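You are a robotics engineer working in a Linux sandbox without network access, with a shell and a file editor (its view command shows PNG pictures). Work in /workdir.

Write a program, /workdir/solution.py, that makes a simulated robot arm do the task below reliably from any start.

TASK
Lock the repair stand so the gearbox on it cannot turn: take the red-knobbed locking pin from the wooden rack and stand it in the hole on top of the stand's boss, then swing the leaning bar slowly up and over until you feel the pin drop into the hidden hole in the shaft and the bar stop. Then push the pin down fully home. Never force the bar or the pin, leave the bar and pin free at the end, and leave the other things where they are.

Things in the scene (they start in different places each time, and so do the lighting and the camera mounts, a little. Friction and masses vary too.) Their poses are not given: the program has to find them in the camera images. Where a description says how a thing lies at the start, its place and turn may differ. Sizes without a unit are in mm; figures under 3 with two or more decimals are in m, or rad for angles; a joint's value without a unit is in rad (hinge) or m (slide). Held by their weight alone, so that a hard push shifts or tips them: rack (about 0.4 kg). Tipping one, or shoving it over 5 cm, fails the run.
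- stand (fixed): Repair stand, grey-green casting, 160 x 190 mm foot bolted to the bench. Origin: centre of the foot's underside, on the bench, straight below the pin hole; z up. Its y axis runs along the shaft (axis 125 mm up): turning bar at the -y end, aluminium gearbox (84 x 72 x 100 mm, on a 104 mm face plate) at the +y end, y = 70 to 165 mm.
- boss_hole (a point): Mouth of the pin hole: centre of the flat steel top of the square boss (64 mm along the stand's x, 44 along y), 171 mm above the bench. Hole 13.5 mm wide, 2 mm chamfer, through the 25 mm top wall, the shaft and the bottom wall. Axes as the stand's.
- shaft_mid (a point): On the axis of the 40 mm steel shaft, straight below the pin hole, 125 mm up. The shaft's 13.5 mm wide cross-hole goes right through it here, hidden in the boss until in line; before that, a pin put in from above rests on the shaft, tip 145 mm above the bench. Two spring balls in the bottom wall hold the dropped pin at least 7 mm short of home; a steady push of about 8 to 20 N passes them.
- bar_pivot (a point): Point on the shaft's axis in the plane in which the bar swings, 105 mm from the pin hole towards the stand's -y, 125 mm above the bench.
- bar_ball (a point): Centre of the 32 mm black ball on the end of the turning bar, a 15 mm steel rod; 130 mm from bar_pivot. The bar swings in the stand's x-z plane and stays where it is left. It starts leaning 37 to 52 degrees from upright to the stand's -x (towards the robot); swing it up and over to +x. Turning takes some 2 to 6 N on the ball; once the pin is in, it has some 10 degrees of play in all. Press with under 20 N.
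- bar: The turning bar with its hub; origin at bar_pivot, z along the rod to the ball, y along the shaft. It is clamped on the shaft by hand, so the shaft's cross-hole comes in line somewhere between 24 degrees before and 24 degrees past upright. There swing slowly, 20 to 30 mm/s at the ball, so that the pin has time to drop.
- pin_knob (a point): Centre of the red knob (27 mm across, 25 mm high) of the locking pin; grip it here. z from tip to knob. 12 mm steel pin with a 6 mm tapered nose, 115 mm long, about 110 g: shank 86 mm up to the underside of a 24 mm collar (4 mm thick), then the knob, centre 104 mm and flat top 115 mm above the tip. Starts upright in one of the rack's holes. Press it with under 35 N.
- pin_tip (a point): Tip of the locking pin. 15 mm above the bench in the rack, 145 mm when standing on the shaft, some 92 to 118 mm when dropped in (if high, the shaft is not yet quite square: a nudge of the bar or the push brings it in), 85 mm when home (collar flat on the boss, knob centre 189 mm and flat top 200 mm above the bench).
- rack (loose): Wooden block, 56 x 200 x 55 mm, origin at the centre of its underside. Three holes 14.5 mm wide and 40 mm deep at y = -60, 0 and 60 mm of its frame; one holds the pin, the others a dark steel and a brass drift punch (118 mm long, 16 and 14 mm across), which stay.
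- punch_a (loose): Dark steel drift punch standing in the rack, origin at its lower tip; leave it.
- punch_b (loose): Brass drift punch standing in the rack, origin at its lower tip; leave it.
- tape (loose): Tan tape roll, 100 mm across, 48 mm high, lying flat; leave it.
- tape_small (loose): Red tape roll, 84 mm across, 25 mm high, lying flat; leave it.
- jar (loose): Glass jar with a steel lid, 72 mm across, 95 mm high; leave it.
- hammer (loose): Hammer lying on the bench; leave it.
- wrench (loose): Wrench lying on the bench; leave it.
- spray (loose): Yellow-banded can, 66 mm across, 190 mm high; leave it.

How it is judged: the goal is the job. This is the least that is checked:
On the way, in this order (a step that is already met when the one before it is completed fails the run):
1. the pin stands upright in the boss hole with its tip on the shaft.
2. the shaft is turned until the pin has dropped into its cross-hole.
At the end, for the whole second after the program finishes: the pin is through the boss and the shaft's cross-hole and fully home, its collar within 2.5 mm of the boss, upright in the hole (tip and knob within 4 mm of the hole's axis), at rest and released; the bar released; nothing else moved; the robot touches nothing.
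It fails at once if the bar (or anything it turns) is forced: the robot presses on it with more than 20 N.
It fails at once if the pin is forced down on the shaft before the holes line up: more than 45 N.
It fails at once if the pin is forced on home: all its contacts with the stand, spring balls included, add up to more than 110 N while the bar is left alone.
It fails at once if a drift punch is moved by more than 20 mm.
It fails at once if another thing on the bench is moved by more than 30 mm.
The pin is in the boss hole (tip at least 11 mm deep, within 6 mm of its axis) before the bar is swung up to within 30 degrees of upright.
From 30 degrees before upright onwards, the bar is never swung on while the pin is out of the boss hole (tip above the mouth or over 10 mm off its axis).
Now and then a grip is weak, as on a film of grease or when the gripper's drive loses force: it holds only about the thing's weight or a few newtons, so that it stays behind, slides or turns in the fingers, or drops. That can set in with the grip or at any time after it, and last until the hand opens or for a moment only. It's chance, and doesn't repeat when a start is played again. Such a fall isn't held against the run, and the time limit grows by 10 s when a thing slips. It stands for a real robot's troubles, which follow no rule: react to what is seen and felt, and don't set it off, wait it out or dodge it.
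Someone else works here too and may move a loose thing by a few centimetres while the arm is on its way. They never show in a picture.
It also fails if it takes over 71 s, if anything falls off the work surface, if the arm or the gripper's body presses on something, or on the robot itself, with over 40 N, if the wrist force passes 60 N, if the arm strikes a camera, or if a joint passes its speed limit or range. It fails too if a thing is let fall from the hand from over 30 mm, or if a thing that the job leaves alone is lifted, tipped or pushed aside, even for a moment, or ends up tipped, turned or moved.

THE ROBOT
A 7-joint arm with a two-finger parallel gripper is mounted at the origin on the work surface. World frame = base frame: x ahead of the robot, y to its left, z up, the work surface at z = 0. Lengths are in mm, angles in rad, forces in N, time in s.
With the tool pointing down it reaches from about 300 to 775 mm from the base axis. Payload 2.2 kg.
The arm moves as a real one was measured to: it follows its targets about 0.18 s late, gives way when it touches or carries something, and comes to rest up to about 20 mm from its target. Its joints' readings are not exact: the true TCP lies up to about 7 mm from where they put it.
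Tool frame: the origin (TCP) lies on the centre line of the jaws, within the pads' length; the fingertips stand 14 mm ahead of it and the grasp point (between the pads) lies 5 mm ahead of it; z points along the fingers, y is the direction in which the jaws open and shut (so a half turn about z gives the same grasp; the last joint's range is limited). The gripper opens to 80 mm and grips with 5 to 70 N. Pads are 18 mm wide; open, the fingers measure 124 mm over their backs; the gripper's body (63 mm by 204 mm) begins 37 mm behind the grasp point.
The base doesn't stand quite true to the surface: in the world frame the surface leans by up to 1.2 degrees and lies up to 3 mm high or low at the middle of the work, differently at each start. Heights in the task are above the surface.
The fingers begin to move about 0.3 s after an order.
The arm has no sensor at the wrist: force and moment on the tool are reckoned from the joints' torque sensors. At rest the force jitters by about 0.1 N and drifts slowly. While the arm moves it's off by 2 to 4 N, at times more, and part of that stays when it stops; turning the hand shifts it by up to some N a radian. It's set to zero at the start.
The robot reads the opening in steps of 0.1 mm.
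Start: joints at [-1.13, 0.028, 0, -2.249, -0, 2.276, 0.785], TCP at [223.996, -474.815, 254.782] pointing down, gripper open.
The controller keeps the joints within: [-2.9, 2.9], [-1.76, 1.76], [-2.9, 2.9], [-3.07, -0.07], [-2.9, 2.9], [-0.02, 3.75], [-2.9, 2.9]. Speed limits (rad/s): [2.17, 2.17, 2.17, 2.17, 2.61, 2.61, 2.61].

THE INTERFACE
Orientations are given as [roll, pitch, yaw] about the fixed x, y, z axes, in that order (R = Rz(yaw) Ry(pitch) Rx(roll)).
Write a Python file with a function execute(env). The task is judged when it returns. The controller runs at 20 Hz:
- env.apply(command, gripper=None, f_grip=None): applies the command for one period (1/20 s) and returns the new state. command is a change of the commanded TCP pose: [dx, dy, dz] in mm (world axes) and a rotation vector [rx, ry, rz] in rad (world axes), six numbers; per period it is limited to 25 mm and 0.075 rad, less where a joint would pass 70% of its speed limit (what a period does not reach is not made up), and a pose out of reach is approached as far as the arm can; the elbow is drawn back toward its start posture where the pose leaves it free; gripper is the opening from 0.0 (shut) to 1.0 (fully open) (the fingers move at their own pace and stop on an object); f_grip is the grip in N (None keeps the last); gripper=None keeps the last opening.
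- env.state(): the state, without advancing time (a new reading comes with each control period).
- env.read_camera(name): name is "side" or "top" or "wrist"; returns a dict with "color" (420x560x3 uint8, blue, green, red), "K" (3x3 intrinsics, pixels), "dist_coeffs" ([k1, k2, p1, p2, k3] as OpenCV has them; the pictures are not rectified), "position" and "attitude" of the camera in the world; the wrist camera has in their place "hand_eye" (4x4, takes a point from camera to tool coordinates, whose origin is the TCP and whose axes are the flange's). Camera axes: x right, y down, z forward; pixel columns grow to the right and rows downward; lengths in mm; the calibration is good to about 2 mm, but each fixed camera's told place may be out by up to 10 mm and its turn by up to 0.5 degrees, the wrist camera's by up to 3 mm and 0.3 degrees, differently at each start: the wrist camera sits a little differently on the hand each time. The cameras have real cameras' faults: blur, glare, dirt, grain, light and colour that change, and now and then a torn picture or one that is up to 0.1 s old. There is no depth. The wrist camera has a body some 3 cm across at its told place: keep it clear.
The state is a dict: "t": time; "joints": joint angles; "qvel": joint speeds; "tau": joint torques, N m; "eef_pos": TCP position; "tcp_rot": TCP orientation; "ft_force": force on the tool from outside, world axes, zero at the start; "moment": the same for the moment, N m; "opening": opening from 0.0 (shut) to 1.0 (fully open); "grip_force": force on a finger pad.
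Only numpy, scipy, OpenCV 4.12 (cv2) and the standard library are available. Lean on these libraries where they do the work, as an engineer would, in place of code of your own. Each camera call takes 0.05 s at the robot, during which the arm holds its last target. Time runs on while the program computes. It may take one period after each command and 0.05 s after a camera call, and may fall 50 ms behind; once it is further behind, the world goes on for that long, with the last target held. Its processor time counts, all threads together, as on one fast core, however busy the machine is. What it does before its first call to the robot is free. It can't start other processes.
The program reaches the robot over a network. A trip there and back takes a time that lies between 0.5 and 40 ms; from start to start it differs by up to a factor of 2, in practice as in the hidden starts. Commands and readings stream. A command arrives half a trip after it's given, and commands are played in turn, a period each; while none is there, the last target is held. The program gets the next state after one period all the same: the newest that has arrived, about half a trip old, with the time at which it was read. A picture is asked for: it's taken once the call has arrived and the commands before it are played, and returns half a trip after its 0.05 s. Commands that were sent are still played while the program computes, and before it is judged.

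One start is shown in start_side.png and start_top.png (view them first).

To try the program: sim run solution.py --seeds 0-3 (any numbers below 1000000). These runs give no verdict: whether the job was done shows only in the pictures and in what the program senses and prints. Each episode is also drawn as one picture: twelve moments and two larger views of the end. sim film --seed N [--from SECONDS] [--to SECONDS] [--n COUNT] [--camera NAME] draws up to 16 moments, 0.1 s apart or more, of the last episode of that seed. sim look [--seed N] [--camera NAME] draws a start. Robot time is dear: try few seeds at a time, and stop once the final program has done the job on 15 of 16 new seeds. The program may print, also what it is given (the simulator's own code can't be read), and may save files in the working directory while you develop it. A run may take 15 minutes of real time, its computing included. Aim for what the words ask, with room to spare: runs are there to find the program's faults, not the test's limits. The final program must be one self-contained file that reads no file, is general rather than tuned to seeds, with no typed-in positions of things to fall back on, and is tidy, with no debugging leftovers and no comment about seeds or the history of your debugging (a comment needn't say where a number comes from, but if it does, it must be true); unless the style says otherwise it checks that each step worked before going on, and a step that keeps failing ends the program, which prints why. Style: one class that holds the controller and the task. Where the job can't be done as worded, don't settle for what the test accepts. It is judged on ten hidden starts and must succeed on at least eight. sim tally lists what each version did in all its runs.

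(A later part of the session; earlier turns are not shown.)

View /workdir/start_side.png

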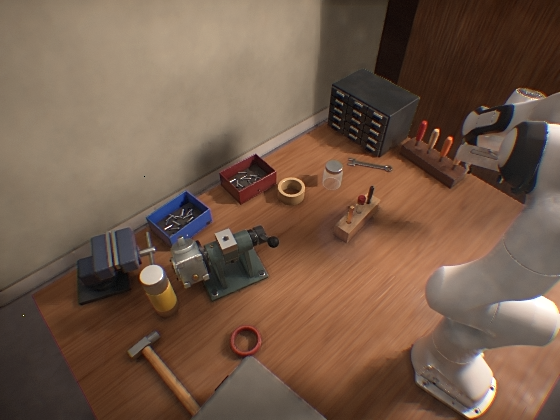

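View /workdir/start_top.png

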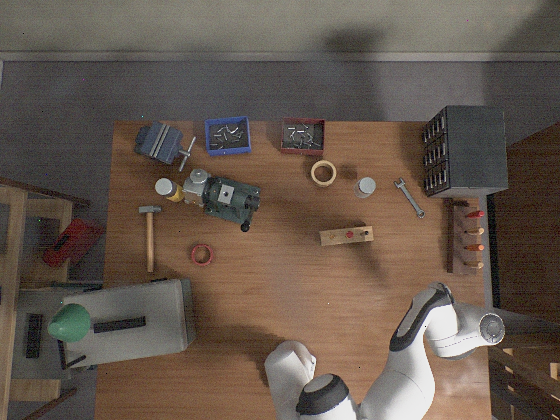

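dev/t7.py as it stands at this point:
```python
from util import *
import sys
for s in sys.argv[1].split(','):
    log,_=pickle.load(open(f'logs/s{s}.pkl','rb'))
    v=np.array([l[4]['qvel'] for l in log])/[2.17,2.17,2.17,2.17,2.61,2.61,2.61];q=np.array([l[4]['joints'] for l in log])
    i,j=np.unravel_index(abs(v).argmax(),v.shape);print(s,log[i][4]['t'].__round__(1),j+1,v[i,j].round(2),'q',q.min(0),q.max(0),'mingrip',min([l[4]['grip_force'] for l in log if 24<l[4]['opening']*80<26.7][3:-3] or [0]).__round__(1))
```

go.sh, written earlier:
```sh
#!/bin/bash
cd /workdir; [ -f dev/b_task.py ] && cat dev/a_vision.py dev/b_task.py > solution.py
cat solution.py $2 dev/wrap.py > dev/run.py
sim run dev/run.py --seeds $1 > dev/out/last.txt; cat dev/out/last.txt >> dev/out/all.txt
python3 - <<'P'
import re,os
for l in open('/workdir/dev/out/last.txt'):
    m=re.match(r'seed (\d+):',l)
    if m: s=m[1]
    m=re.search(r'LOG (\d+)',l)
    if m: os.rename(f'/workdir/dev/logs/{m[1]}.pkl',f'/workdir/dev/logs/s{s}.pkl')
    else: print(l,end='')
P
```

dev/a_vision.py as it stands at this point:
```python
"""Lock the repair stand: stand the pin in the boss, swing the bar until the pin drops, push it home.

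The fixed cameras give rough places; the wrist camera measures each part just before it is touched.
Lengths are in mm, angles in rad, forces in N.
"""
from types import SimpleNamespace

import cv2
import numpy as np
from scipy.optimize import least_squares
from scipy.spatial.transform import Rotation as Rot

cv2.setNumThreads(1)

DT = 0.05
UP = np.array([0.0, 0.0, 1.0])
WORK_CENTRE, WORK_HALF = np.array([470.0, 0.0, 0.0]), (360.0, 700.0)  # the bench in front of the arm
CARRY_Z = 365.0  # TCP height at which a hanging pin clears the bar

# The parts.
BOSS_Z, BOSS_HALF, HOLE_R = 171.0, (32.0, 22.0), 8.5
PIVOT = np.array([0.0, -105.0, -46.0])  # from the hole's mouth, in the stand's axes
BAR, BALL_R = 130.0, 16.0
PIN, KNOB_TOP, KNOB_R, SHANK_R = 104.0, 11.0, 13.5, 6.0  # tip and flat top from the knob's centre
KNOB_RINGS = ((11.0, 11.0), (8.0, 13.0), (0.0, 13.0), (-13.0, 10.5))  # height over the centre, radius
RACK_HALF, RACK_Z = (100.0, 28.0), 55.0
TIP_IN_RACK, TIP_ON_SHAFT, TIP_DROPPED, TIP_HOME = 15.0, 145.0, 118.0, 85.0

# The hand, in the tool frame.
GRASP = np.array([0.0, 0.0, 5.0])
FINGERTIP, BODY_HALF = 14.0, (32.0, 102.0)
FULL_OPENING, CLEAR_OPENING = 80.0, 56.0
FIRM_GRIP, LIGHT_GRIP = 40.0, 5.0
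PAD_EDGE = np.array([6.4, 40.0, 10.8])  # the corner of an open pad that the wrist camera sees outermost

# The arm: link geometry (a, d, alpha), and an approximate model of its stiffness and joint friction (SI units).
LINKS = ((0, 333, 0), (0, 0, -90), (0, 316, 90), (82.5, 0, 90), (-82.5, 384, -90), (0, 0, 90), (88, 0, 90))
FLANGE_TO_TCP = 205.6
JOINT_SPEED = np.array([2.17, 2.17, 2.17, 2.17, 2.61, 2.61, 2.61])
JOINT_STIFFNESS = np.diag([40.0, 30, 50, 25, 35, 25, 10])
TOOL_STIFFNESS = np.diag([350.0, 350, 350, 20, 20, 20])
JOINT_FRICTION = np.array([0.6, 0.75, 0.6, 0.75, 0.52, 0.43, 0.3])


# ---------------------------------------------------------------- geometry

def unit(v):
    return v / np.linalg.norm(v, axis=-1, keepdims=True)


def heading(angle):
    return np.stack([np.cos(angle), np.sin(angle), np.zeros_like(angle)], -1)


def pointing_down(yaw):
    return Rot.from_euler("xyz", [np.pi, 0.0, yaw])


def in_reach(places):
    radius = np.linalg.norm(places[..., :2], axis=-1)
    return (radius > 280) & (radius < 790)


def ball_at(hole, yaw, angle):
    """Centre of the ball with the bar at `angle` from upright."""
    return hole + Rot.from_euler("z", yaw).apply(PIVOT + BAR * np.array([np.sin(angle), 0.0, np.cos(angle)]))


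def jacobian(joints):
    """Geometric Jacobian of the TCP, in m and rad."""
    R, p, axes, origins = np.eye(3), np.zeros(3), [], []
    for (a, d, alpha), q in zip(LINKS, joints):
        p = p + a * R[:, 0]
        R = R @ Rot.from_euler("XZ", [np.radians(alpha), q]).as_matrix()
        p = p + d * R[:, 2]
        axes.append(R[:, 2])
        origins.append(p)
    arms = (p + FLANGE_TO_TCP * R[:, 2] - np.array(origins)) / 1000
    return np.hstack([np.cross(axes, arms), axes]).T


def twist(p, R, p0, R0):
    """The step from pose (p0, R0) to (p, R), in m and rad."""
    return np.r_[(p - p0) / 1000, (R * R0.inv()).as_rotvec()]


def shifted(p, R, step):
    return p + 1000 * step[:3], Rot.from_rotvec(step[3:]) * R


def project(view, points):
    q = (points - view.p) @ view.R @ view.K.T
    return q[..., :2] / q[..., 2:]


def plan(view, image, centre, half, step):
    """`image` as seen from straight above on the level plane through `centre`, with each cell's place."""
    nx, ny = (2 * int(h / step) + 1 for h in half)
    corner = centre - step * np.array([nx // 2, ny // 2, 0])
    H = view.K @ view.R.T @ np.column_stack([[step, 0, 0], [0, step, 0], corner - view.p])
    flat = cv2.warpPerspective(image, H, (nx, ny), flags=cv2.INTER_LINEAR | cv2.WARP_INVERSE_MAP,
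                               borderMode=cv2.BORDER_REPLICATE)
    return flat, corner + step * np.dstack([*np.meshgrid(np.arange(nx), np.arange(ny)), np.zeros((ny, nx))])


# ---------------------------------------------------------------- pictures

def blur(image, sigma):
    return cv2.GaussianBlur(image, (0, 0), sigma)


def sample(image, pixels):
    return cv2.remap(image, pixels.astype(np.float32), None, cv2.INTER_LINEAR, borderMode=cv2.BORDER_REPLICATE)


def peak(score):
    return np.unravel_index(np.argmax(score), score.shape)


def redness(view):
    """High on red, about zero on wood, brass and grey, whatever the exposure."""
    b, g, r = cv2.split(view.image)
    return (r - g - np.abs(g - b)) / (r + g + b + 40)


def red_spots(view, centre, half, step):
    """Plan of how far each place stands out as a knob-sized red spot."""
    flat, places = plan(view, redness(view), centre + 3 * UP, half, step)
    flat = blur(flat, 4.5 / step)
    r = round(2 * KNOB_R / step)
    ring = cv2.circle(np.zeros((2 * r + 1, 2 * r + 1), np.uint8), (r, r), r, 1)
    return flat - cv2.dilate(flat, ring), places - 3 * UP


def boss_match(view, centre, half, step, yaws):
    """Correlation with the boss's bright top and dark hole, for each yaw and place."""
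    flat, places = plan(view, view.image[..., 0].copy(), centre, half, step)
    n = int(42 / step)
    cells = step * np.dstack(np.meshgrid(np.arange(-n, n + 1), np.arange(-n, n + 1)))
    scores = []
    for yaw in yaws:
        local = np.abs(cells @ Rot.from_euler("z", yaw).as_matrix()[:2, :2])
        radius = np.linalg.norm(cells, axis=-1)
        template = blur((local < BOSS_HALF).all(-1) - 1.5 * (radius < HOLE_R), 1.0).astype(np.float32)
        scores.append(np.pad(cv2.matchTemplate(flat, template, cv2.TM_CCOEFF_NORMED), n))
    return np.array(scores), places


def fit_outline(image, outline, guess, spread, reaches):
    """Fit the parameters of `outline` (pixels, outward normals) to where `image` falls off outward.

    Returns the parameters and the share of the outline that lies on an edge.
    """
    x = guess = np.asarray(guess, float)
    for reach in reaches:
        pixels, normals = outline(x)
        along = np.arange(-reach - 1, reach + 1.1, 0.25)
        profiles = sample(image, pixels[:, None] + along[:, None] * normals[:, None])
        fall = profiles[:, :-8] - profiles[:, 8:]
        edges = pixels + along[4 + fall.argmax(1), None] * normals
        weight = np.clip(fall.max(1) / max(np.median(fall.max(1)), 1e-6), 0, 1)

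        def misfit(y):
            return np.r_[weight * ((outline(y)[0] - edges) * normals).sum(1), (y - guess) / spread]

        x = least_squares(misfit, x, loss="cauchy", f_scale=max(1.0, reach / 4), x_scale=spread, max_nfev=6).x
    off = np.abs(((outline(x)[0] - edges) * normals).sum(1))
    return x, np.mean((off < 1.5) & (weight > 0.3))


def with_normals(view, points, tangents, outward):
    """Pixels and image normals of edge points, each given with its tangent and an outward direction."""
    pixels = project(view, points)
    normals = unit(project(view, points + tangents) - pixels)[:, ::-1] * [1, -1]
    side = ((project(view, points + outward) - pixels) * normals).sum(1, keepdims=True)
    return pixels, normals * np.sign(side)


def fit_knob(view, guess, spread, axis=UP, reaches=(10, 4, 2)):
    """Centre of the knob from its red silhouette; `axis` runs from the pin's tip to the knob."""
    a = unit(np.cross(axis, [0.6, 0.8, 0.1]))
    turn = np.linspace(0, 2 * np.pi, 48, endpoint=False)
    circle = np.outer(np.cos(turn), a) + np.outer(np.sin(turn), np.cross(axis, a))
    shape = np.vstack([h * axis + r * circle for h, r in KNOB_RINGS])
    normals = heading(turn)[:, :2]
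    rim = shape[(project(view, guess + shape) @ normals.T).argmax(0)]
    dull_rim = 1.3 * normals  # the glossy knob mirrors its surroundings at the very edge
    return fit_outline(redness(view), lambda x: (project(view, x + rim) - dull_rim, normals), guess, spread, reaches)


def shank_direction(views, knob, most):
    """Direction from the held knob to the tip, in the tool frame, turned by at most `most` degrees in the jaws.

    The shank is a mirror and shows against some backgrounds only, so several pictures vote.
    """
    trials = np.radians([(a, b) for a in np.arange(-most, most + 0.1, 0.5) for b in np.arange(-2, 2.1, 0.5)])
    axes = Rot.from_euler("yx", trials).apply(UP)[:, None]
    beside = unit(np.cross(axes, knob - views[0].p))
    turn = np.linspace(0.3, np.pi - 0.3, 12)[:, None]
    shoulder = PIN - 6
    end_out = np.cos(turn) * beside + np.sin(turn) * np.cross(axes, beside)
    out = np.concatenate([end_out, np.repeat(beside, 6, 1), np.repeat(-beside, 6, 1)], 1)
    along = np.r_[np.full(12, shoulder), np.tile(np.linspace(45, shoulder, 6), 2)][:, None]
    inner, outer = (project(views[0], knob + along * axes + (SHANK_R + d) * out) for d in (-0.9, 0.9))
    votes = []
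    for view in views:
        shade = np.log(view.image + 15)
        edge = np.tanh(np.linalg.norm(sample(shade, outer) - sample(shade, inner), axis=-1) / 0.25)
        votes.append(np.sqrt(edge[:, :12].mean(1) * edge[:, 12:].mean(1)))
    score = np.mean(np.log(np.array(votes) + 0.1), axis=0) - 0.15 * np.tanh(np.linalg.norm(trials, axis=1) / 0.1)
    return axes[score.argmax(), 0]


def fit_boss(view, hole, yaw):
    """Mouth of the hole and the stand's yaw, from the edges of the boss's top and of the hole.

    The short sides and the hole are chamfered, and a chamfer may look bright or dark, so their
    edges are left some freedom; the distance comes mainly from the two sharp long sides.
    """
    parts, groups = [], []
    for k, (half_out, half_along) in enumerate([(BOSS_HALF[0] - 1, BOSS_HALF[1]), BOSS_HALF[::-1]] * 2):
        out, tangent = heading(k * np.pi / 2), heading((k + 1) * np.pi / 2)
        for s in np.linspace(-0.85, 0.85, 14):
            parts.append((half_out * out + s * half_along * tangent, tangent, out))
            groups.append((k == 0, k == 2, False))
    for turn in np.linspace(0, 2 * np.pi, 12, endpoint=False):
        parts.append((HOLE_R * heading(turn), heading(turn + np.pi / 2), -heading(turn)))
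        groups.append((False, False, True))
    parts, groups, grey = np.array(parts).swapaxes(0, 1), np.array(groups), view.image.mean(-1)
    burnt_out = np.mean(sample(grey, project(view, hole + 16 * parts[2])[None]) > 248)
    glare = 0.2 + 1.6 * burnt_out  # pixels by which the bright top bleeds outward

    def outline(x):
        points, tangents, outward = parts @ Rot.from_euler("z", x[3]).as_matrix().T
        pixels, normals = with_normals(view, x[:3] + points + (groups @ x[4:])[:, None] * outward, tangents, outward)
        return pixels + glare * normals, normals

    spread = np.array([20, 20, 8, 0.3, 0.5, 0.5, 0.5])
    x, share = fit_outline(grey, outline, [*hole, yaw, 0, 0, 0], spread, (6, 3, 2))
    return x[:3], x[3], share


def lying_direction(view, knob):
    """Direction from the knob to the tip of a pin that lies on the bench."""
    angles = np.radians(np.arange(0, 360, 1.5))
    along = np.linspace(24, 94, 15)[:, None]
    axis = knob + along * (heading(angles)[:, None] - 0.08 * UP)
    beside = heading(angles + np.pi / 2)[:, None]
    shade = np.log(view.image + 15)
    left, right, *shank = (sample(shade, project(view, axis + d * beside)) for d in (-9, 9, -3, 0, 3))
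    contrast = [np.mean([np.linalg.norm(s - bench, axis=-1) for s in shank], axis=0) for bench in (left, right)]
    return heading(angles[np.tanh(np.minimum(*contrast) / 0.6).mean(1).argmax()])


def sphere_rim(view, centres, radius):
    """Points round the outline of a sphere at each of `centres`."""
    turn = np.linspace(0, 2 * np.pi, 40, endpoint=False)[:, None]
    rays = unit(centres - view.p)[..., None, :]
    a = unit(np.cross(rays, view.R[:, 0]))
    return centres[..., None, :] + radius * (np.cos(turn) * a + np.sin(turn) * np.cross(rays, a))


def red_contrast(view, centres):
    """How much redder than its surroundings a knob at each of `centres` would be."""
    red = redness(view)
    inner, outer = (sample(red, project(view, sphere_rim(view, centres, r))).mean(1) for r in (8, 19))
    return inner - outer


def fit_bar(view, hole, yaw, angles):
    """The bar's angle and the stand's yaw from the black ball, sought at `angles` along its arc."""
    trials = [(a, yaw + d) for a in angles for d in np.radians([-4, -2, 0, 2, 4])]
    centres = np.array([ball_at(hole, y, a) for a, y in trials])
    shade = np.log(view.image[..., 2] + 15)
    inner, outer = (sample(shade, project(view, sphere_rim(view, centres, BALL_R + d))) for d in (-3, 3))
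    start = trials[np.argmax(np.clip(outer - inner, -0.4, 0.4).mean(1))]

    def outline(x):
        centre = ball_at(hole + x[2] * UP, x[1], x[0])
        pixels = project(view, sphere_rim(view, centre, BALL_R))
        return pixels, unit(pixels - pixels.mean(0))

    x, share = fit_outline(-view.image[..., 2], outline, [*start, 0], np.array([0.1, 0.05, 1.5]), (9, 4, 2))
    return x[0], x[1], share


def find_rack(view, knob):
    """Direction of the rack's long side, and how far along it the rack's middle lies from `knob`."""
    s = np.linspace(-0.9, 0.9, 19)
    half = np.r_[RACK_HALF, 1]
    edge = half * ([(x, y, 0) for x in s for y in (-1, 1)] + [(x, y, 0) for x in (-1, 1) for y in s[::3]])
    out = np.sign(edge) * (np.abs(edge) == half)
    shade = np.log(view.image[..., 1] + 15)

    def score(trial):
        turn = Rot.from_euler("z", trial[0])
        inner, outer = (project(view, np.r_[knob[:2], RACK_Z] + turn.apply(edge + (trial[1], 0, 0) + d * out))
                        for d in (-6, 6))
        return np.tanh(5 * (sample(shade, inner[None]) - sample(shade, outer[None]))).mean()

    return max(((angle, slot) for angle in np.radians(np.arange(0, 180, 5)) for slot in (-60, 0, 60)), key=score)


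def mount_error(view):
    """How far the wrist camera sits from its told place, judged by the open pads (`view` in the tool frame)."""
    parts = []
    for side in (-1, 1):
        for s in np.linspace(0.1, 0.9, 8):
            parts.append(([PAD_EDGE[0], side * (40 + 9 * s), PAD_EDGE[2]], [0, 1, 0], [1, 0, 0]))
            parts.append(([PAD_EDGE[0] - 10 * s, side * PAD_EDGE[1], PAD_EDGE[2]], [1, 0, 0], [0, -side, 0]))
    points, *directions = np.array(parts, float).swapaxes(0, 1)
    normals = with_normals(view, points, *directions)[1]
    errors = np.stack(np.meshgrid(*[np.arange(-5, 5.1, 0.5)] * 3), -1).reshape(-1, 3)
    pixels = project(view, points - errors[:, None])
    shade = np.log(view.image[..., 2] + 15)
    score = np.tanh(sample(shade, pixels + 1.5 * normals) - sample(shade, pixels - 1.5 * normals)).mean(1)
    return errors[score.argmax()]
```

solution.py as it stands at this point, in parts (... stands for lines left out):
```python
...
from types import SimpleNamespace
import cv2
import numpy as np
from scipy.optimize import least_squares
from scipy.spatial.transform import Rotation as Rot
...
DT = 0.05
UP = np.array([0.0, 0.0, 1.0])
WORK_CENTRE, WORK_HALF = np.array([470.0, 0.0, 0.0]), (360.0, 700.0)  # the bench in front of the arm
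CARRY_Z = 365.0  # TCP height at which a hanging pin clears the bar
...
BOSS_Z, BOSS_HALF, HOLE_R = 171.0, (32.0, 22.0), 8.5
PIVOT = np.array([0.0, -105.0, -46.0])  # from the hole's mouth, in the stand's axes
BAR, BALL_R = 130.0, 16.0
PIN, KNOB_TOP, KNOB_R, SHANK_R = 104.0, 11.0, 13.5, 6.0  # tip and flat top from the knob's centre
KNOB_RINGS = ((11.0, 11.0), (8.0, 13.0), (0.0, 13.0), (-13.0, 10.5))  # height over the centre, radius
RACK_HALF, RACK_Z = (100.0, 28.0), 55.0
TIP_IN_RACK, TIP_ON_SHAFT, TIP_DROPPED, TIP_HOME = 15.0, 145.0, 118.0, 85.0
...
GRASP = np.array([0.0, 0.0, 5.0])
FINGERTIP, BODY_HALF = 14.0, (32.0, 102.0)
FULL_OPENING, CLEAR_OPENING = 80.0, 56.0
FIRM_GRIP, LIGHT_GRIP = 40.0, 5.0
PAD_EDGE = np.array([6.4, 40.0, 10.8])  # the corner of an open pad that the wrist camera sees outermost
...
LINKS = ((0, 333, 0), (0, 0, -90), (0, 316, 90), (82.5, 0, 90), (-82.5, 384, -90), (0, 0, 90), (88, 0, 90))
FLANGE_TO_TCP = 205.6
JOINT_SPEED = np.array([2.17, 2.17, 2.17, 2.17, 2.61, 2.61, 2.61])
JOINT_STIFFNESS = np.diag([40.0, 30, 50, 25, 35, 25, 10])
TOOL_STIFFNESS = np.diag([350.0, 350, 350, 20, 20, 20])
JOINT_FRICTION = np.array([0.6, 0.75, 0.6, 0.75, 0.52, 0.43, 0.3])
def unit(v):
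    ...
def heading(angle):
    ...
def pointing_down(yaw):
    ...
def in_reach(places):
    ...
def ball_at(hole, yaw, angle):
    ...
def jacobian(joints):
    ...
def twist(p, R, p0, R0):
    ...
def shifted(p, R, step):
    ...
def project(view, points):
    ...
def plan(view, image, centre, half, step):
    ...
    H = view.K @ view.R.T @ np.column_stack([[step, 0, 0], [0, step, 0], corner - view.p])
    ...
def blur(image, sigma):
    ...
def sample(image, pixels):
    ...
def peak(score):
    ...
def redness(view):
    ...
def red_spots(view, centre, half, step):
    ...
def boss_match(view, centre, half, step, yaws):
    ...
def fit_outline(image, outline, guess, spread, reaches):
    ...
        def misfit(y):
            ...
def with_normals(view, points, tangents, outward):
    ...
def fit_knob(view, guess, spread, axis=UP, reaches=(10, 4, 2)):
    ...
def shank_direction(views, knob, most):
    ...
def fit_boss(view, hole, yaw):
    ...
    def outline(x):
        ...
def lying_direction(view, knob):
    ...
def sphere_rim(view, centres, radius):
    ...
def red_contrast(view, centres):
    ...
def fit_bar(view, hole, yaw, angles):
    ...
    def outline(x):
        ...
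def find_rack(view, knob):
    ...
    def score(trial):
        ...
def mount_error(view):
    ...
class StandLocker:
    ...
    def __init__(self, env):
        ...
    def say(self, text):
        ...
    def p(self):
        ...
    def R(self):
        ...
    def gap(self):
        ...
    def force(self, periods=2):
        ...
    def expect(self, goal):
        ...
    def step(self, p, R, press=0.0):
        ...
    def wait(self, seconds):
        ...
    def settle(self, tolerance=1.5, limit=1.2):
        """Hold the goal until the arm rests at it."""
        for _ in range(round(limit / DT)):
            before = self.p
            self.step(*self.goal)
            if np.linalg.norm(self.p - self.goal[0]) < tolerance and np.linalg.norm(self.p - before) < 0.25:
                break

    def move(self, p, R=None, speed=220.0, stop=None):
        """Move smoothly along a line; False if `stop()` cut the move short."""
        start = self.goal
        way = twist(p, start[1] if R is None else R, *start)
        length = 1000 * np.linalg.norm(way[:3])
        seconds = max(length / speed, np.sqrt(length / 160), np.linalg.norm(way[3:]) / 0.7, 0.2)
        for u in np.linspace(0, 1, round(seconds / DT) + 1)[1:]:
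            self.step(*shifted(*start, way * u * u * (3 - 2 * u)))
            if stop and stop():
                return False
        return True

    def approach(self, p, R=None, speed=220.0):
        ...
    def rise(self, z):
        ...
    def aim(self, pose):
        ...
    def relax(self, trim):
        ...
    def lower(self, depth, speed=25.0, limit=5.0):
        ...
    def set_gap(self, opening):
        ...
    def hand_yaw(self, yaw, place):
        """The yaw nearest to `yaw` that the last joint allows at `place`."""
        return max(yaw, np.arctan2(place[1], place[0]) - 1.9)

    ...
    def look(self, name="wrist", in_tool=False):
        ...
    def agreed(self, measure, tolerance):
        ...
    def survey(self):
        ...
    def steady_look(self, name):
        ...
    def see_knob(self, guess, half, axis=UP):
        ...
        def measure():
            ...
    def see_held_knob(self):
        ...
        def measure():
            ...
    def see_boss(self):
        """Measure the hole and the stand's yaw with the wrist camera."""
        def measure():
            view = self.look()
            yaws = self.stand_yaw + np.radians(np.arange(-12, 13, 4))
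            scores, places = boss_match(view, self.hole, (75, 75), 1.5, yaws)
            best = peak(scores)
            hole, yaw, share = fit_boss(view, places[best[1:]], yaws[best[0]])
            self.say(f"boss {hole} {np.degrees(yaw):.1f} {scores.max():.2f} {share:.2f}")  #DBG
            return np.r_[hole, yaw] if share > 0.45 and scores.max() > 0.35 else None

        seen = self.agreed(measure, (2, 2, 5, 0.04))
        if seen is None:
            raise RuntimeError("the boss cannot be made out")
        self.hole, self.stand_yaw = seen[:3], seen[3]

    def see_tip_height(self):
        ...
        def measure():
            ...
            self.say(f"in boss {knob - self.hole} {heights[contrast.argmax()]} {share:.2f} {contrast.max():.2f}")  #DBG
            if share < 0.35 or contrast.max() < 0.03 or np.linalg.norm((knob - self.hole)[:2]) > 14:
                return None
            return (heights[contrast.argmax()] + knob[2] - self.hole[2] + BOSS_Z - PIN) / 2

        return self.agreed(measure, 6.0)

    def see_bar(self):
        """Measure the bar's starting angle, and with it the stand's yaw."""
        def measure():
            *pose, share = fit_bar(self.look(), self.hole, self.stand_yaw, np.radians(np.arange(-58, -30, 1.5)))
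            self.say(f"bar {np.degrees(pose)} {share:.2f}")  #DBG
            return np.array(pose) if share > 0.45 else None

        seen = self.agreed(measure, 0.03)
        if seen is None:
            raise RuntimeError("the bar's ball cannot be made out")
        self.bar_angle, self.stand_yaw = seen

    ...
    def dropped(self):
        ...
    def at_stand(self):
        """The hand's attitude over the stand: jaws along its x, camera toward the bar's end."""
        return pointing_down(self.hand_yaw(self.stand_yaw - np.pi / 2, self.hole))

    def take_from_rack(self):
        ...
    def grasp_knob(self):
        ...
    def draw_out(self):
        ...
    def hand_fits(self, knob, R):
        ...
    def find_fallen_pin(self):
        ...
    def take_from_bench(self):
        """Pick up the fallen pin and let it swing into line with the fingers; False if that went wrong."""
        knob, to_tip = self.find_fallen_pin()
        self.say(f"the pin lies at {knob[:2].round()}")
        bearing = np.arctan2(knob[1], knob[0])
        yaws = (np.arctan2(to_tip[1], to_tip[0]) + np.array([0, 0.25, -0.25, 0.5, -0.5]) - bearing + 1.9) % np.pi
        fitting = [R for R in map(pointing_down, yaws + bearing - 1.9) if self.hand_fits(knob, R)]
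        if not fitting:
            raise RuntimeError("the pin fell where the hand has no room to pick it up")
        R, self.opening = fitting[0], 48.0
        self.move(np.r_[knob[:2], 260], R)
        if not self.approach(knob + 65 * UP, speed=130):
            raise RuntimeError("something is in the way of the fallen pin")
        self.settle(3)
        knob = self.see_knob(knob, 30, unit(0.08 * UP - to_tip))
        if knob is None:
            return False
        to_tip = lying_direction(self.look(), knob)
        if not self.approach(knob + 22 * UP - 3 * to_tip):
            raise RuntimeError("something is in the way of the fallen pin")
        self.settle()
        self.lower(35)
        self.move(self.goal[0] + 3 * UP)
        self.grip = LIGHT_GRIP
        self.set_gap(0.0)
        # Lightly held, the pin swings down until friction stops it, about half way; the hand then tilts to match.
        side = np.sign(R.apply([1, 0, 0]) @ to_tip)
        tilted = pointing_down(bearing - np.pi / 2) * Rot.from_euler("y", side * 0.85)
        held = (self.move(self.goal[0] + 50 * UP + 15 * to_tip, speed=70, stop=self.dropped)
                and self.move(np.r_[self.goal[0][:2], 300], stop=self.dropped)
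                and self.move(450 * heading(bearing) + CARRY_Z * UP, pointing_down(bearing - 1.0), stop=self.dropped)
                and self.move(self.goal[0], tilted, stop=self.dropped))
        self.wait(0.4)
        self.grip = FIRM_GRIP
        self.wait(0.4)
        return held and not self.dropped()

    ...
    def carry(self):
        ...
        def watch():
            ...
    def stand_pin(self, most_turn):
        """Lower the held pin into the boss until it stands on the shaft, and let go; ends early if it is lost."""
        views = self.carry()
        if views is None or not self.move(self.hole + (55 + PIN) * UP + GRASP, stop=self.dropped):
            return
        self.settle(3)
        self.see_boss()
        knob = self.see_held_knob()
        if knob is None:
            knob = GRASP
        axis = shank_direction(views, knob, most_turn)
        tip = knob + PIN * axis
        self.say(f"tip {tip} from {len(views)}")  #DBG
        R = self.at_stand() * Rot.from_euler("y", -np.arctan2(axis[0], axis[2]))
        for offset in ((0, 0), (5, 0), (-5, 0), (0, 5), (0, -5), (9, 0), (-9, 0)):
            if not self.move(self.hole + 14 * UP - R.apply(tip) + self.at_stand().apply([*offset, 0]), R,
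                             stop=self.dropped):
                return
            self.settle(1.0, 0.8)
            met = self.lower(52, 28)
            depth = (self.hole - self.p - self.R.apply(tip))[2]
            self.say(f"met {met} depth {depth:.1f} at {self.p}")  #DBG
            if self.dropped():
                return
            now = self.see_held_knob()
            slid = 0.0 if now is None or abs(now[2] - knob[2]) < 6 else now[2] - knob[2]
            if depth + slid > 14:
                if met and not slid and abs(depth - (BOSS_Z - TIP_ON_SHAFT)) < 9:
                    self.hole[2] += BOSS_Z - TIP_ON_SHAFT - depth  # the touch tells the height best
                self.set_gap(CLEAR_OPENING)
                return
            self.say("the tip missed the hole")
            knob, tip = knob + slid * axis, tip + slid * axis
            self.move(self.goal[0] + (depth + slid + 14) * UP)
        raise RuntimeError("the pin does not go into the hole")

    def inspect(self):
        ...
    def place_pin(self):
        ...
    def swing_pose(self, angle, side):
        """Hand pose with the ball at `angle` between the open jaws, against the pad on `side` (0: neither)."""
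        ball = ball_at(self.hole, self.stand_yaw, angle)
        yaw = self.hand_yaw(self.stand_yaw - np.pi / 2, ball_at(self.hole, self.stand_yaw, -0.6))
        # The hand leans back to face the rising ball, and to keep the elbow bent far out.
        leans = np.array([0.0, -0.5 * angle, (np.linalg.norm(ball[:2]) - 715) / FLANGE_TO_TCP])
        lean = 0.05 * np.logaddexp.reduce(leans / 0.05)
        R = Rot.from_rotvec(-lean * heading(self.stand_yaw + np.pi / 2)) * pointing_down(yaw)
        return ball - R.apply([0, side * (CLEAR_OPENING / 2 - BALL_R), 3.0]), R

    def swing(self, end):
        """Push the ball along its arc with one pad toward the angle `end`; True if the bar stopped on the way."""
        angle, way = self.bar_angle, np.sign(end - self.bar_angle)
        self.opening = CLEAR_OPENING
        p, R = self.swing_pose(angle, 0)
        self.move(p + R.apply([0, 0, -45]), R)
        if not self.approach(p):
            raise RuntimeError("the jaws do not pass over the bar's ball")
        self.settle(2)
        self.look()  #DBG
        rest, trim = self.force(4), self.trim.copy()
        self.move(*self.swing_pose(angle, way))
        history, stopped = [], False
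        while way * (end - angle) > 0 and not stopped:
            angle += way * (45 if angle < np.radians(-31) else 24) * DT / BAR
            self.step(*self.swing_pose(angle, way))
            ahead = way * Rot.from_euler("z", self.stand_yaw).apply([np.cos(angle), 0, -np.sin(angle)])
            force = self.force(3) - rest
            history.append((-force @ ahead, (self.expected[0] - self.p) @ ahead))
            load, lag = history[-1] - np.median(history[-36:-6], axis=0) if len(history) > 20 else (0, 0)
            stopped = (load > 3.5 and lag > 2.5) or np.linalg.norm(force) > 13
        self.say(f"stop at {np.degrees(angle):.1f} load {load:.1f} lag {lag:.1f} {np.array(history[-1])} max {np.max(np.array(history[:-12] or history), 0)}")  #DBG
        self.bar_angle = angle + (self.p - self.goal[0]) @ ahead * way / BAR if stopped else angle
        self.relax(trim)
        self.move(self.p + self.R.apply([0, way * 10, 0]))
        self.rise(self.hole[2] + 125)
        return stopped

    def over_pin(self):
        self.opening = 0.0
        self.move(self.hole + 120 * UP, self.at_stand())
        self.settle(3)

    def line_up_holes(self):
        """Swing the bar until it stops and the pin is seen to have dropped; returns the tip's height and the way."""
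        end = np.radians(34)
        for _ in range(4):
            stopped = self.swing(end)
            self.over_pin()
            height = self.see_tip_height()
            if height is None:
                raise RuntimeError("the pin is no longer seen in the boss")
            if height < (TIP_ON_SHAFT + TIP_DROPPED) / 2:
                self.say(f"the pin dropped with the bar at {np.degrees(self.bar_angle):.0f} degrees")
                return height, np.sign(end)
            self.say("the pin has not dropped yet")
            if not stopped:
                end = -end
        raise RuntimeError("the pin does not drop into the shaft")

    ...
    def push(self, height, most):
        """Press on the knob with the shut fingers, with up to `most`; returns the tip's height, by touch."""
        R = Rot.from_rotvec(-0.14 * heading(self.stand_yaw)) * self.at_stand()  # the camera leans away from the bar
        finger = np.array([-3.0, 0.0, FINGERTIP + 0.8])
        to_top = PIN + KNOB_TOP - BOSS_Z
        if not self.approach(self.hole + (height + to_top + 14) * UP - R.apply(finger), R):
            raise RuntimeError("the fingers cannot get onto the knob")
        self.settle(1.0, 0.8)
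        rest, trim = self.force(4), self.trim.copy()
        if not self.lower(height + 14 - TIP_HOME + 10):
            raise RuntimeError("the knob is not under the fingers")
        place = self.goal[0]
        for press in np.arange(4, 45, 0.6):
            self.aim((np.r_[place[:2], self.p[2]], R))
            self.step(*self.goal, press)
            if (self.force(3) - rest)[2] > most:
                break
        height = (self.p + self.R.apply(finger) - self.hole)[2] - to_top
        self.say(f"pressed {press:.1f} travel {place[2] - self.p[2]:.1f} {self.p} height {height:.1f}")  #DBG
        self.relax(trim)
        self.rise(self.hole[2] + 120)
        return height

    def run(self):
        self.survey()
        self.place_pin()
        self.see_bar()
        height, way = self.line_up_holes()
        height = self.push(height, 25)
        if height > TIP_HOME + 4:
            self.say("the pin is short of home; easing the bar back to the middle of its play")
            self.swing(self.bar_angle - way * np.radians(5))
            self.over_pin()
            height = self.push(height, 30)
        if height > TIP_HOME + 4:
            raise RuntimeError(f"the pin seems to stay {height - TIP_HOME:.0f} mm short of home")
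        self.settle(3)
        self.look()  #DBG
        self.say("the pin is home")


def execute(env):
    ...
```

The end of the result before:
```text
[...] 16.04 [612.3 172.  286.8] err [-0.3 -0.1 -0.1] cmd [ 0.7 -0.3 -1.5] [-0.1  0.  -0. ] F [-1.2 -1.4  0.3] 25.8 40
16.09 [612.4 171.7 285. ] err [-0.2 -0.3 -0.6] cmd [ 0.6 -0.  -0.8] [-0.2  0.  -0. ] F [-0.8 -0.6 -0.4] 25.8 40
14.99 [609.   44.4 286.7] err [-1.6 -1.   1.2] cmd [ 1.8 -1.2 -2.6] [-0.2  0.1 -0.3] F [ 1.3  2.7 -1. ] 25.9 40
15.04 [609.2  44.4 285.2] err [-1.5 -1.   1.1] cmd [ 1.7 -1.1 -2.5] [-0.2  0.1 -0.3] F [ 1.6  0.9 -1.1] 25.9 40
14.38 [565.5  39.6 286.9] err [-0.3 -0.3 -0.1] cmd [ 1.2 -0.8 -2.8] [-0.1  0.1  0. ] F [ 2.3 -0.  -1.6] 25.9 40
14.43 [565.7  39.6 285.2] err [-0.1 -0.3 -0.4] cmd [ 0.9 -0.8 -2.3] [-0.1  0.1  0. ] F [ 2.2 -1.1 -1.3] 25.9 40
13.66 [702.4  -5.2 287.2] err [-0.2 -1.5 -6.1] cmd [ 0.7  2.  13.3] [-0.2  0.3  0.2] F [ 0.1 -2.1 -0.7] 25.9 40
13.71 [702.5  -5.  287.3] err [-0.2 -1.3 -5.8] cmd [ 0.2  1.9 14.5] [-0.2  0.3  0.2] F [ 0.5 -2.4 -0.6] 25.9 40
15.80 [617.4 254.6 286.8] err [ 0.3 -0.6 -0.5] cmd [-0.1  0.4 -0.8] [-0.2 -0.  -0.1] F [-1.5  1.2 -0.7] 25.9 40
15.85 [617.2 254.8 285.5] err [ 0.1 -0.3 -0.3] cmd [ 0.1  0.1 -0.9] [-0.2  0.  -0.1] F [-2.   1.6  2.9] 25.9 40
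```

```bash
cd /workdir/dev; python3 - <<'E'
s=open('a_vision.py').read()
s=s.replace("dull_rim = 1.3 *","dull_rim = 0.8 *").replace("shoulder = PIN - 6","shoulder = PIN - 3.5  # the outline's end is drawn as a full-width circle part way down the nose")
open('a_vision.py','w').write(s)
s=open('b_task.py').read()
def rep(a,b,n=1):
    global s
    assert s.count(a)>=1,a
    s=s.replace(a,b)
rep("np.arctan2(place[1], place[0]) - 1.9)","np.arctan2(place[1], place[0]) - YAW_ROOM)")
rep("- bearing + 1.9) % np.pi","- bearing + YAW_ROOM) % np.pi");rep("yaws + bearing - 1.9","yaws + bearing - YAW_ROOM")
rep("np.linalg.norm(way[3:]) / 0.7","np.linalg.norm(way[3:]) / 0.85")
rep('''jaws along its x, camera toward the bar's end."""
        return pointing_down(self.hand_yaw(self.stand_yaw - np.pi / 2, self.hole))
''','''camera toward the bar's end, where it sees boss and ball."""
        return pointing_down(self.hand_yaw(self.stand_yaw - 1.35, self.hole))

    def at_bar(self):
        """The hand's attitude for bar and push: jaws along the stand's x, the last joint in mid range."""
        return pointing_down(self.stand_yaw + np.pi / 2)
''')
rep('''        yaw = self.hand_yaw(self.stand_yaw - np.pi / 2, ball_at(self.hole, self.stand_yaw, -0.6))
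''','')
rep("* pointing_down(yaw)\n        return ball - R.apply([0, side * (CLEAR_OPENING / 2 - BALL_R), 3.0]), R","* self.at_bar()\n        return ball + R.apply([0, side * (CLEAR_OPENING / 2 - BALL_R), -3.0]), R")
rep('''        self.move(p + R.apply([0, 0, -45]), R)
        if not self.approach(p):
            raise RuntimeError("the jaws do not pass over the bar's ball")
        self.settle(2)
''','''        above = p + R.apply([0, 0, -45])
        self.move(np.r_[above[:2], self.goal[0][2]], self.at_bar())
        self.move(above, R)
        if not (self.approach(p) and (self.settle(2) < 5 or self.settle(2) < 5)):
            raise RuntimeError("the jaws do not pass over the bar's ball")
''')
rep('''        """Hold the goal until the arm rests at it."""''','''        """Hold the goal until the arm rests at it; returns how far off it is."""''')
rep('''            if np.linalg.norm(self.p - self.goal[0]) < tolerance and np.linalg.norm(self.p - before) < 0.25:
                break
''','''            off = np.linalg.norm(self.p - self.goal[0])
            if off < tolerance and np.linalg.norm(self.p - before) < 0.25:
                break
        return off
''')
rep("(self.settle(2) < 5 or self.settle(2) < 5)","self.settle(2, 2.5) < 5")
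rep("self.R.apply([0, way * 10, 0])","self.R.apply([0, -way * 10, 0])")
rep("self.move(self.hole + 120 * UP, self.at_stand())","self.move(self.hole + 120 * UP, self.at_bar())")
rep('''        R = Rot.from_rotvec(-0.14 * heading(self.stand_yaw)) * self.at_stand()  # the camera leans away from the bar
        finger = np.array([-3.0, 0.0, FINGERTIP + 0.8])
        to_top = PIN + KNOB_TOP - BOSS_Z
        if not self.approach(self.hole + (height + to_top + 14) * UP - R.apply(finger), R):''','''        above_tip = self.hole[2] - BOSS_Z + PIN + KNOB_TOP + FINGERTIP  # the TCP's z on the knob, less the tip's height
        if not self.approach(np.r_[self.hole[:2], above_tip + height + 14], speed=90):''')
rep("        place = self.goal[0]\n","        place, R = self.goal\n")
rep("height = (self.p + self.R.apply(finger) - self.hole)[2] - to_top","height, travel = self.p[2] - above_tip, place[2] - self.p[2]")
rep('''        return height

    def run''','''        # The height is good to a few mm; a short run under load, from the spring balls to the stop, is as telling.
        return height, height < TIP_HOME + (8 if 6 < travel < 13 else 4)

    def run''')
rep("returns the tip's height, by touch.","returns the tip's height, and if it is home.")
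rep('''        height = self.push(height, 25)
        if height > TIP_HOME + 4:''','''        height, home = self.push(height, 25)
        if not home:''')
rep('''            height = self.push(height, 30)
        if height > TIP_HOME + 4:''','''            height, home = self.push(height, 30)
        if not home:''')
rep('''        for offset in ((0, 0), (5, 0), (-5, 0), (0, 5), (0, -5), (9, 0), (-9, 0)):
            if not self.move(self.hole + 14 * UP - R.apply(tip) + self.at_stand().apply([*offset, 0]), R,
                             stop=self.dropped):
                return
            self.settle(1.0, 0.8)
            met = self.lower(52, 28)''','''        hover = 14.0
        for offset in ((0, 0), (-4, 0), (4, 0), (0, 4), (0, -4), (-8, 0), (8, 0)):
            aside = self.at_stand().apply([*offset, 0])
            if not self.move(self.hole + hover * UP + aside - R.apply(tip), R, speed=55, stop=self.dropped):
                return
            self.settle(1.0, 0.8)
            met = self.lower(hover + 38, 28)''')
rep('''            self.move(self.goal[0] + (depth + slid + 14) * UP)
''','''            hover = max(-depth - slid, -4) + 7
            self.move(self.goal[0] + (depth + slid + hover) * UP)
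''')
rep('''    def see_bar(self):
        """Measure the bar's starting angle, and with it the stand's yaw."""''','''    def see_bar(self, first, last):
        """Measure the bar's angle, sought between `first` and `last` degrees, and with it the stand's yaw."""''')
rep("np.arange(-58, -30, 1.5)","np.arange(first, last, 1.5)")
rep("        self.see_bar()\n","        self.see_bar(-58, -30)\n")
rep('''        if seen is None:
            raise RuntimeError("the bar's ball cannot be made out")
        self.bar_angle, self.stand_yaw = seen
''','''        if seen is None:
            raise RuntimeError("the bar's ball cannot be made out")
        self.bar_angle, self.stand_yaw = seen
''')
rep('''            if not stopped:
                end = -end
''','''            if not stopped:  # either the pin was too slow or the pad lost the ball
                self.move(self.hole + Rot.from_euler("z", self.stand_yaw).apply([-18, -120, 150]))
                self.settle(3)
                self.see_bar(-58, 42)
                end = -end if self.bar_angle / end > 0.85 else end
''')
open('b_task.py','w').write(s)
s=open('a_vision.py').read()
s=s.replace("JOINT_SPEED =","YAW_ROOM = 1.8  # the last joint lets the hand's yaw lie this far below the arm's bearing\nJOINT_SPEED =")
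open('a_vision.py','w').write(s)
E
./go.sh 7-14 | grep -v "  knob \|  held\|  boss \[" ; python3 t7.py 7,8,9,10,11,12,13,14
```

```text
seed 7: ran (41.59 s, 0.1 s of it while the program computed)
  peaks (forces smoothed over 0.04 s; joint_speed as a share of its limit): {'wrist_N': 28.41, 'joint_speed': 0.49}
  printed:
      0.5 s  boss near [611. 255.], pin near [ 365. -372.]
     13.8 s  tip [ -1.3  -0.1 105.6] from 8
     17.1 s  met True depth 25.1 at [616.1 256.3 263.3]
     19.7 s  in boss [-5.7 -1.7 77.4] 143.0 0.69 0.36
     19.8 s  in boss [-5.7 -1.9 77.5] 143.0 0.94 0.36
     19.8 s  the pin stands in the boss, tip about 144 mm above the bench
     19.8 s  bar [-43.7  -9.7] 0.82
     19.9 s  bar [-43.7  -9.7] 0.82
     31.4 s  stop at 27.4 load 4.5 lag 5.3 [7.9 4.8] max [5.4 4.7]
     33.9 s  in boss [-1.4 -6.4 22.4] 95.0 0.79 0.51
     34.0 s  in boss [-1.3 -6.1 23. ] 95.0 0.77 0.50
     34.0 s  the pin dropped with the bar at 23 degrees
     38.5 s  pressed 26.2 travel 10.8 [616.4 252.6 222.7] height 81.0
     40.3 s  the pin is home
seed 8: ran (38.85 s, 0.16 s of it while the program computed)
  peaks (forces smoothed over 0.04 s; joint_speed as a share of its limit): {'wrist_N': 24.93, 'joint_speed': 0.55}
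  printed:
      0.5 s  boss near [590. 243.], pin near [ 392. -258.]
     13.2 s  tip [ -0.7   0.6 106.9] from 6
     16.5 s  met True depth 20.3 at [593.9 245.6 257. ]
     19.1 s  in boss [ 0.9 -1.1 77.7] 141.0 0.83 0.45
     19.2 s  in boss [ 0.8 -0.8 77.4] 143.0 0.83 0.46
     19.2 s  the pin stands in the boss, tip about 143 mm above the bench
     19.2 s  bar [-52.4   9.7] 0.88
     19.3 s  bar [-52.3   9.6] 0.88
     29.6 s  stop at 4.3 load 4.1 lag 4.4 [6.  4.2] max [4.1 5.5]
     31.8 s  in boss [ 1.3 -7.  21.7] 95.0 0.75 0.50
     31.8 s  in boss [ 1.3 -7.  21.6] 97.0 0.77 0.50
     31.8 s  the pin dropped with the bar at 0 degrees
     35.9 s  pressed 21.4 travel 10.3 [592.9 244.  216.7] height 82.6
     37.5 s  the pin is home
seed 9: ran (42.82 s, 0.09 s of it while the program computed)
  peaks (forces smoothed over 0.04 s; joint_speed as a share of its limit): {'wrist_N': 26.58, 'joint_speed': 0.56}
  printed:
      0.5 s  boss near [539. 204.], pin near [ 506. -210.]
     13.6 s  tip [ -1.9  -0.2 113.6] from 6
     17.1 s  met True depth 25.8 at [538.1 196.3 262.4]
     20.2 s  in boss [ 1.8  4.  75. ] 143.0 1.00 0.44
     20.2 s  in boss [ 1.8  3.9 75. ] 143.0 0.98 0.43
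     20.2 s  the pin stands in the boss, tip about 143 mm above the bench
     20.3 s  bar [-48.5   8.5] 0.80
     20.3 s  bar [-48.4   8.5] 0.82
     32.6 s  stop at 29.2 load 3.7 lag 3.9 [5.8 3.3] max [4.3 6.3]
     35.5 s  in boss [-0.4 -4.9 21.7] 93.0 0.88 0.33
     35.5 s  in boss [-0.6 -6.  19.9] 93.0 0.79 0.33
     35.5 s  the pin dropped with the bar at 26 degrees
     39.7 s  pressed 21.4 travel 9.4 [536.4 196.8 215.7] height 82.9
     41.5 s  the pin is home
seed 10: ran (37.19 s, 0.11 s of it while the program computed)
  peaks (forces smoothed over 0.04 s; joint_speed as a share of its limit): {'wrist_N': 24.47, 'joint_speed': 0.53}
  printed:
      0.5 s  boss near [623. 102.], pin near [ 542. -171.]
     13.1 s  tip [ -0.2   1.6 106.5] from 4
     16.4 s  met True depth 16.7 at [630.8 101.8 258.9]
     18.9 s  in boss [ 0.3 -1.3 85. ] 149.0 0.88 0.45
     19.0 s  in boss [ 0.3 -1.2 85.1] 149.0 0.88 0.45
     19.0 s  the pin stands in the boss, tip about 151 mm above the bench
     19.0 s  bar [-48.  -11.3] 0.85
     19.1 s  bar [-48.  -11.3] 0.85
     28.0 s  stop at -7.9 load 4.2 lag 4.9 [7.2 5.5] max [5. 6.]
     30.3 s  in boss [-3.4 -8.9 30. ] 107.0 0.79 0.50
     30.3 s  in boss [ -5.2 -11.4  25.1] 107.0 0.81 0.50
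     30.3 s  the pin dropped with the bar at -12 degrees
     34.3 s  pressed 21.4 travel 9.5 [629.2 100.8 218.6] height 91.5
     35.9 s  the pin is home
seed 11: ran (35.84 s, 0.15 s of it while the program computed)
  peaks (forces smoothed over 0.04 s; joint_speed as a share of its limit): {'wrist_N': 8.36, 'joint_speed': 0.52}
  printed:
      0.5 s  boss near [551. 222.], pin near [ 326. -393.]
     13.9 s  tip [ -0.   -0.7 108. ] from 8
     17.4 s  met True depth 16.6 at [567.2 222.3 254.4]
     20.3 s  in boss [-5.2 -0.8 87.8] 153.0 0.90 0.31
     20.4 s  in boss [-5.5 -1.8 88.7] 153.0 0.98 0.30
     20.4 s  the pin stands in the boss, tip about 154 mm above the bench
     20.4 s  bar [-44.3 -16.1] 0.90
     20.5 s  bar [-44.2 -16. ] 0.78
     32.0 s  stop at 27.3 load 3.7 lag 4.8 [5.4 4.5] max [4.  4.7]
     34.3 s  in boss [ -5.4 -12.4  27.3] 115.0 0.75 0.42
     34.3 s  in boss [ -7.2 -15.4  21.7] 115.0 0.81 0.44
     34.4 s  in boss [ -6.5 -13.8  24.5] 115.0 0.81 0.45
     34.4 s  in boss [ -5.9 -12.9  26.2] 115.0 0.90 0.44
     34.5 s  in boss [ -7.1 -14.7  23. ] 113.0 0.83 0.46
    stopped: the pin is no longer seen in the boss
seed 12: ran (40.01 s, 0.12 s of it while the program computed)
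  peaks (forces smoothed over 0.04 s; joint_speed as a share of its limit): {'wrist_N': 27.46, 'joint_speed': 0.56}
  printed:
      0.5 s  boss near [536. 111.], pin near [ 410. -234.]
     13.2 s  tip [ -0.6  -1.2 110.3] from 5
     15.9 s  met True depth 2.6 at [540.2  99.1 283.6]
     16.0 s  the tip missed the hole
     18.9 s  met True depth 28.5 at [540.  102.8 257.7]
     21.4 s  in boss [-1.9  6.8 75. ] 149.0 0.92 0.67
     21.5 s  in boss [-2.1  6.4 75.5] 147.0 0.92 0.59
     21.5 s  the pin stands in the boss, tip about 145 mm above the bench
     21.5 s  bar [-43.9 -12.3] 0.82
     21.6 s  bar [-44.  -12.3] 0.82
     30.5 s  stop at -4.1 load 4.0 lag 3.1 [5.5 3.8] max [3.1 5.4]
     32.8 s  in boss [-5.8 -9.6 17.2] 101.0 0.77 0.50
     32.8 s  in boss [ -6.1 -10.1  16.6] 101.0 0.71 0.51
     32.8 s  the pin dropped with the bar at -8 degrees
     37.1 s  pressed 23.8 travel 8.5 [540.2 101.9 217.2] height 85.8
     38.7 s  the pin is home
seed 13: ran (50.79 s, 0.12 s of it while the program computed)
  peaks (forces smoothed over 0.04 s; joint_speed as a share of its limit): {'wrist_N': 29.27, 'joint_speed': 0.51}
  printed:
      0.5 s  boss near [629. 231.], pin near [ 410. -225.]
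     13.2 s  tip [ -2.    0.6 109.8] from 6
     16.4 s  met True depth 14.4 at [626.9 223.2 262.2]
     18.9 s  in boss [-6.1  0.2 87.1] 151.0 0.79 0.30
     19.0 s  in boss [-6.1  0.4 86.6] 151.0 0.79 0.34
     19.0 s  the pin stands in the boss, tip about 152 mm above the bench
     19.0 s  bar [-41.1  -7.3] 0.88
     19.1 s  bar [-41.1  -7.3] 0.85
     30.7 s  stop at 26.4 load 3.5 lag 2.9 [2.9 2.4] max [2.5 5.1]
     33.1 s  in boss [ -2.7 -10.6  29. ] 111.0 0.69 0.43
     33.1 s  in boss [ -2.9 -10.9  28.4] 111.0 0.73 0.43
     33.1 s  the pin dropped with the bar at 23 degrees
     37.3 s  pressed 23.2 travel 10.1 [625.7 223.3 218. ] height 93.3
     38.2 s  the pin is short of home; easing the bar back to the middle of its play
     41.5 s  stop at 18.0 load 0.0 lag 0.0 [2.2 1.9] max [2.2 3.2]
     48.6 s  pressed 27.4 travel 1.1 [626.3 223.2 217.8] height 93.1
    stopped: the pin seems to stay 8 mm short of home
seed 14: ran (40.16 s, 0.1 s of it while the program computed)
  peaks (forces smoothed over 0.04 s; joint_speed as a share of its limit): {'wrist_N': 25.48, 'joint_speed': 0.52}
  printed:
      0.5 s  boss near [545.  36.], pin near [ 590. -264.]
     13.2 s  tip [ -0.   -0.5 109.4] from 4
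     16.7 s  met True depth 25.6 at [553.2  24.9 258.2]
     19.2 s  in boss [-0.6  4.3 74.3] 145.0 0.92 0.57
     19.3 s  in boss [-0.7  5.1 73.8] 145.0 0.92 0.58
     19.3 s  the pin stands in the boss, tip about 143 mm above the bench
     19.4 s  bar [-48.   11.3] 0.78
     19.4 s  bar [-48.   11.3] 0.80
     30.1 s  stop at 11.7 load 4.1 lag 4.0 [6.5 3.5] max [5.2 6.2]
     32.9 s  in boss [ 0.2 -5.9 23.3] 97.0 0.62 0.36
     33.0 s  in boss [ 0.3 -3.3 26.5] 97.0 0.65 0.35
     33.0 s  the pin dropped with the bar at 8 degrees
     37.2 s  pressed 23.2 travel 9.8 [552.8  24.6 216.9] height 84.1
     38.9 s  the pin is home
seed 7 drawn, picture: /workdir/pics/film_45_7.png
seed 8 drawn, picture: /workdir/pics/film_45_8.png
seed 9 drawn, picture: /workdir/pics/film_45_9.png
seed 10 drawn, picture: /workdir/pics/film_45_10.png
seed 11 drawn, picture: /workdir/pics/film_45_11.png
seed 12 drawn, picture: /workdir/pics/film_45_12.png
seed 13 drawn, picture: /workdir/pics/film_45_13.png
seed 14 drawn, picture: /workdir/pics/film_45_14.png
8 run
7 1.3 7 0.49 q [-1.13 -0.24  0.   -2.49 -0.46  1.86 -0.41] [ 0.38  0.47  0.43 -1.53  0.07  2.76  2.66] mingrip 40.0
8 23.4 6 0.55 q [-1.13 -0.29 -0.   -2.67 -0.21  1.9  -0.72] [ 0.37  0.4   0.39 -1.65  0.06  3.07  2.44] mingrip 40.0
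9 24.4 6 0.56 q [-1.13 -0.34 -0.14 -2.83 -0.12  1.97 -0.77] [ 0.33  0.33  0.32 -1.84  0.02  3.04  2.37] mingrip 40.0
10 23.1 6 0.54 q [-1.13 -0.16 -0.01 -2.65 -0.43  1.91 -0.56] [ 0.14  0.39  0.29 -1.68  0.    2.98  2.6 ] mingrip 40.0
11 1.2 7 0.52 q [-1.13 -0.34 -0.05 -2.68 -0.6   1.96 -0.34] [ 0.39  0.28  0.47 -1.84  0.11  2.8   2.62] mingrip 40.0
12 25.5 6 0.55 q [-1.13 -0.44 -0.17 -2.86 -0.34  1.99 -0.55] [ 0.24  0.18  0.33 -2.02  0.05  2.91  2.5 ] mingrip 40.0
13 23.0 6 0.51 q [-1.13 -0.28 -0.03 -2.52 -0.38  1.85 -0.5 ] [ 0.33  0.51  0.35 -1.48  0.05  2.81  2.65] mingrip 40.0
14 23.4 6 0.52 q [-1.13 -0.25 -0.3  -2.7  -0.09  1.89 -1.66] [ 0.13  0.57  0.2  -1.59  0.54  2.91  1.95] mingrip 40.0
```

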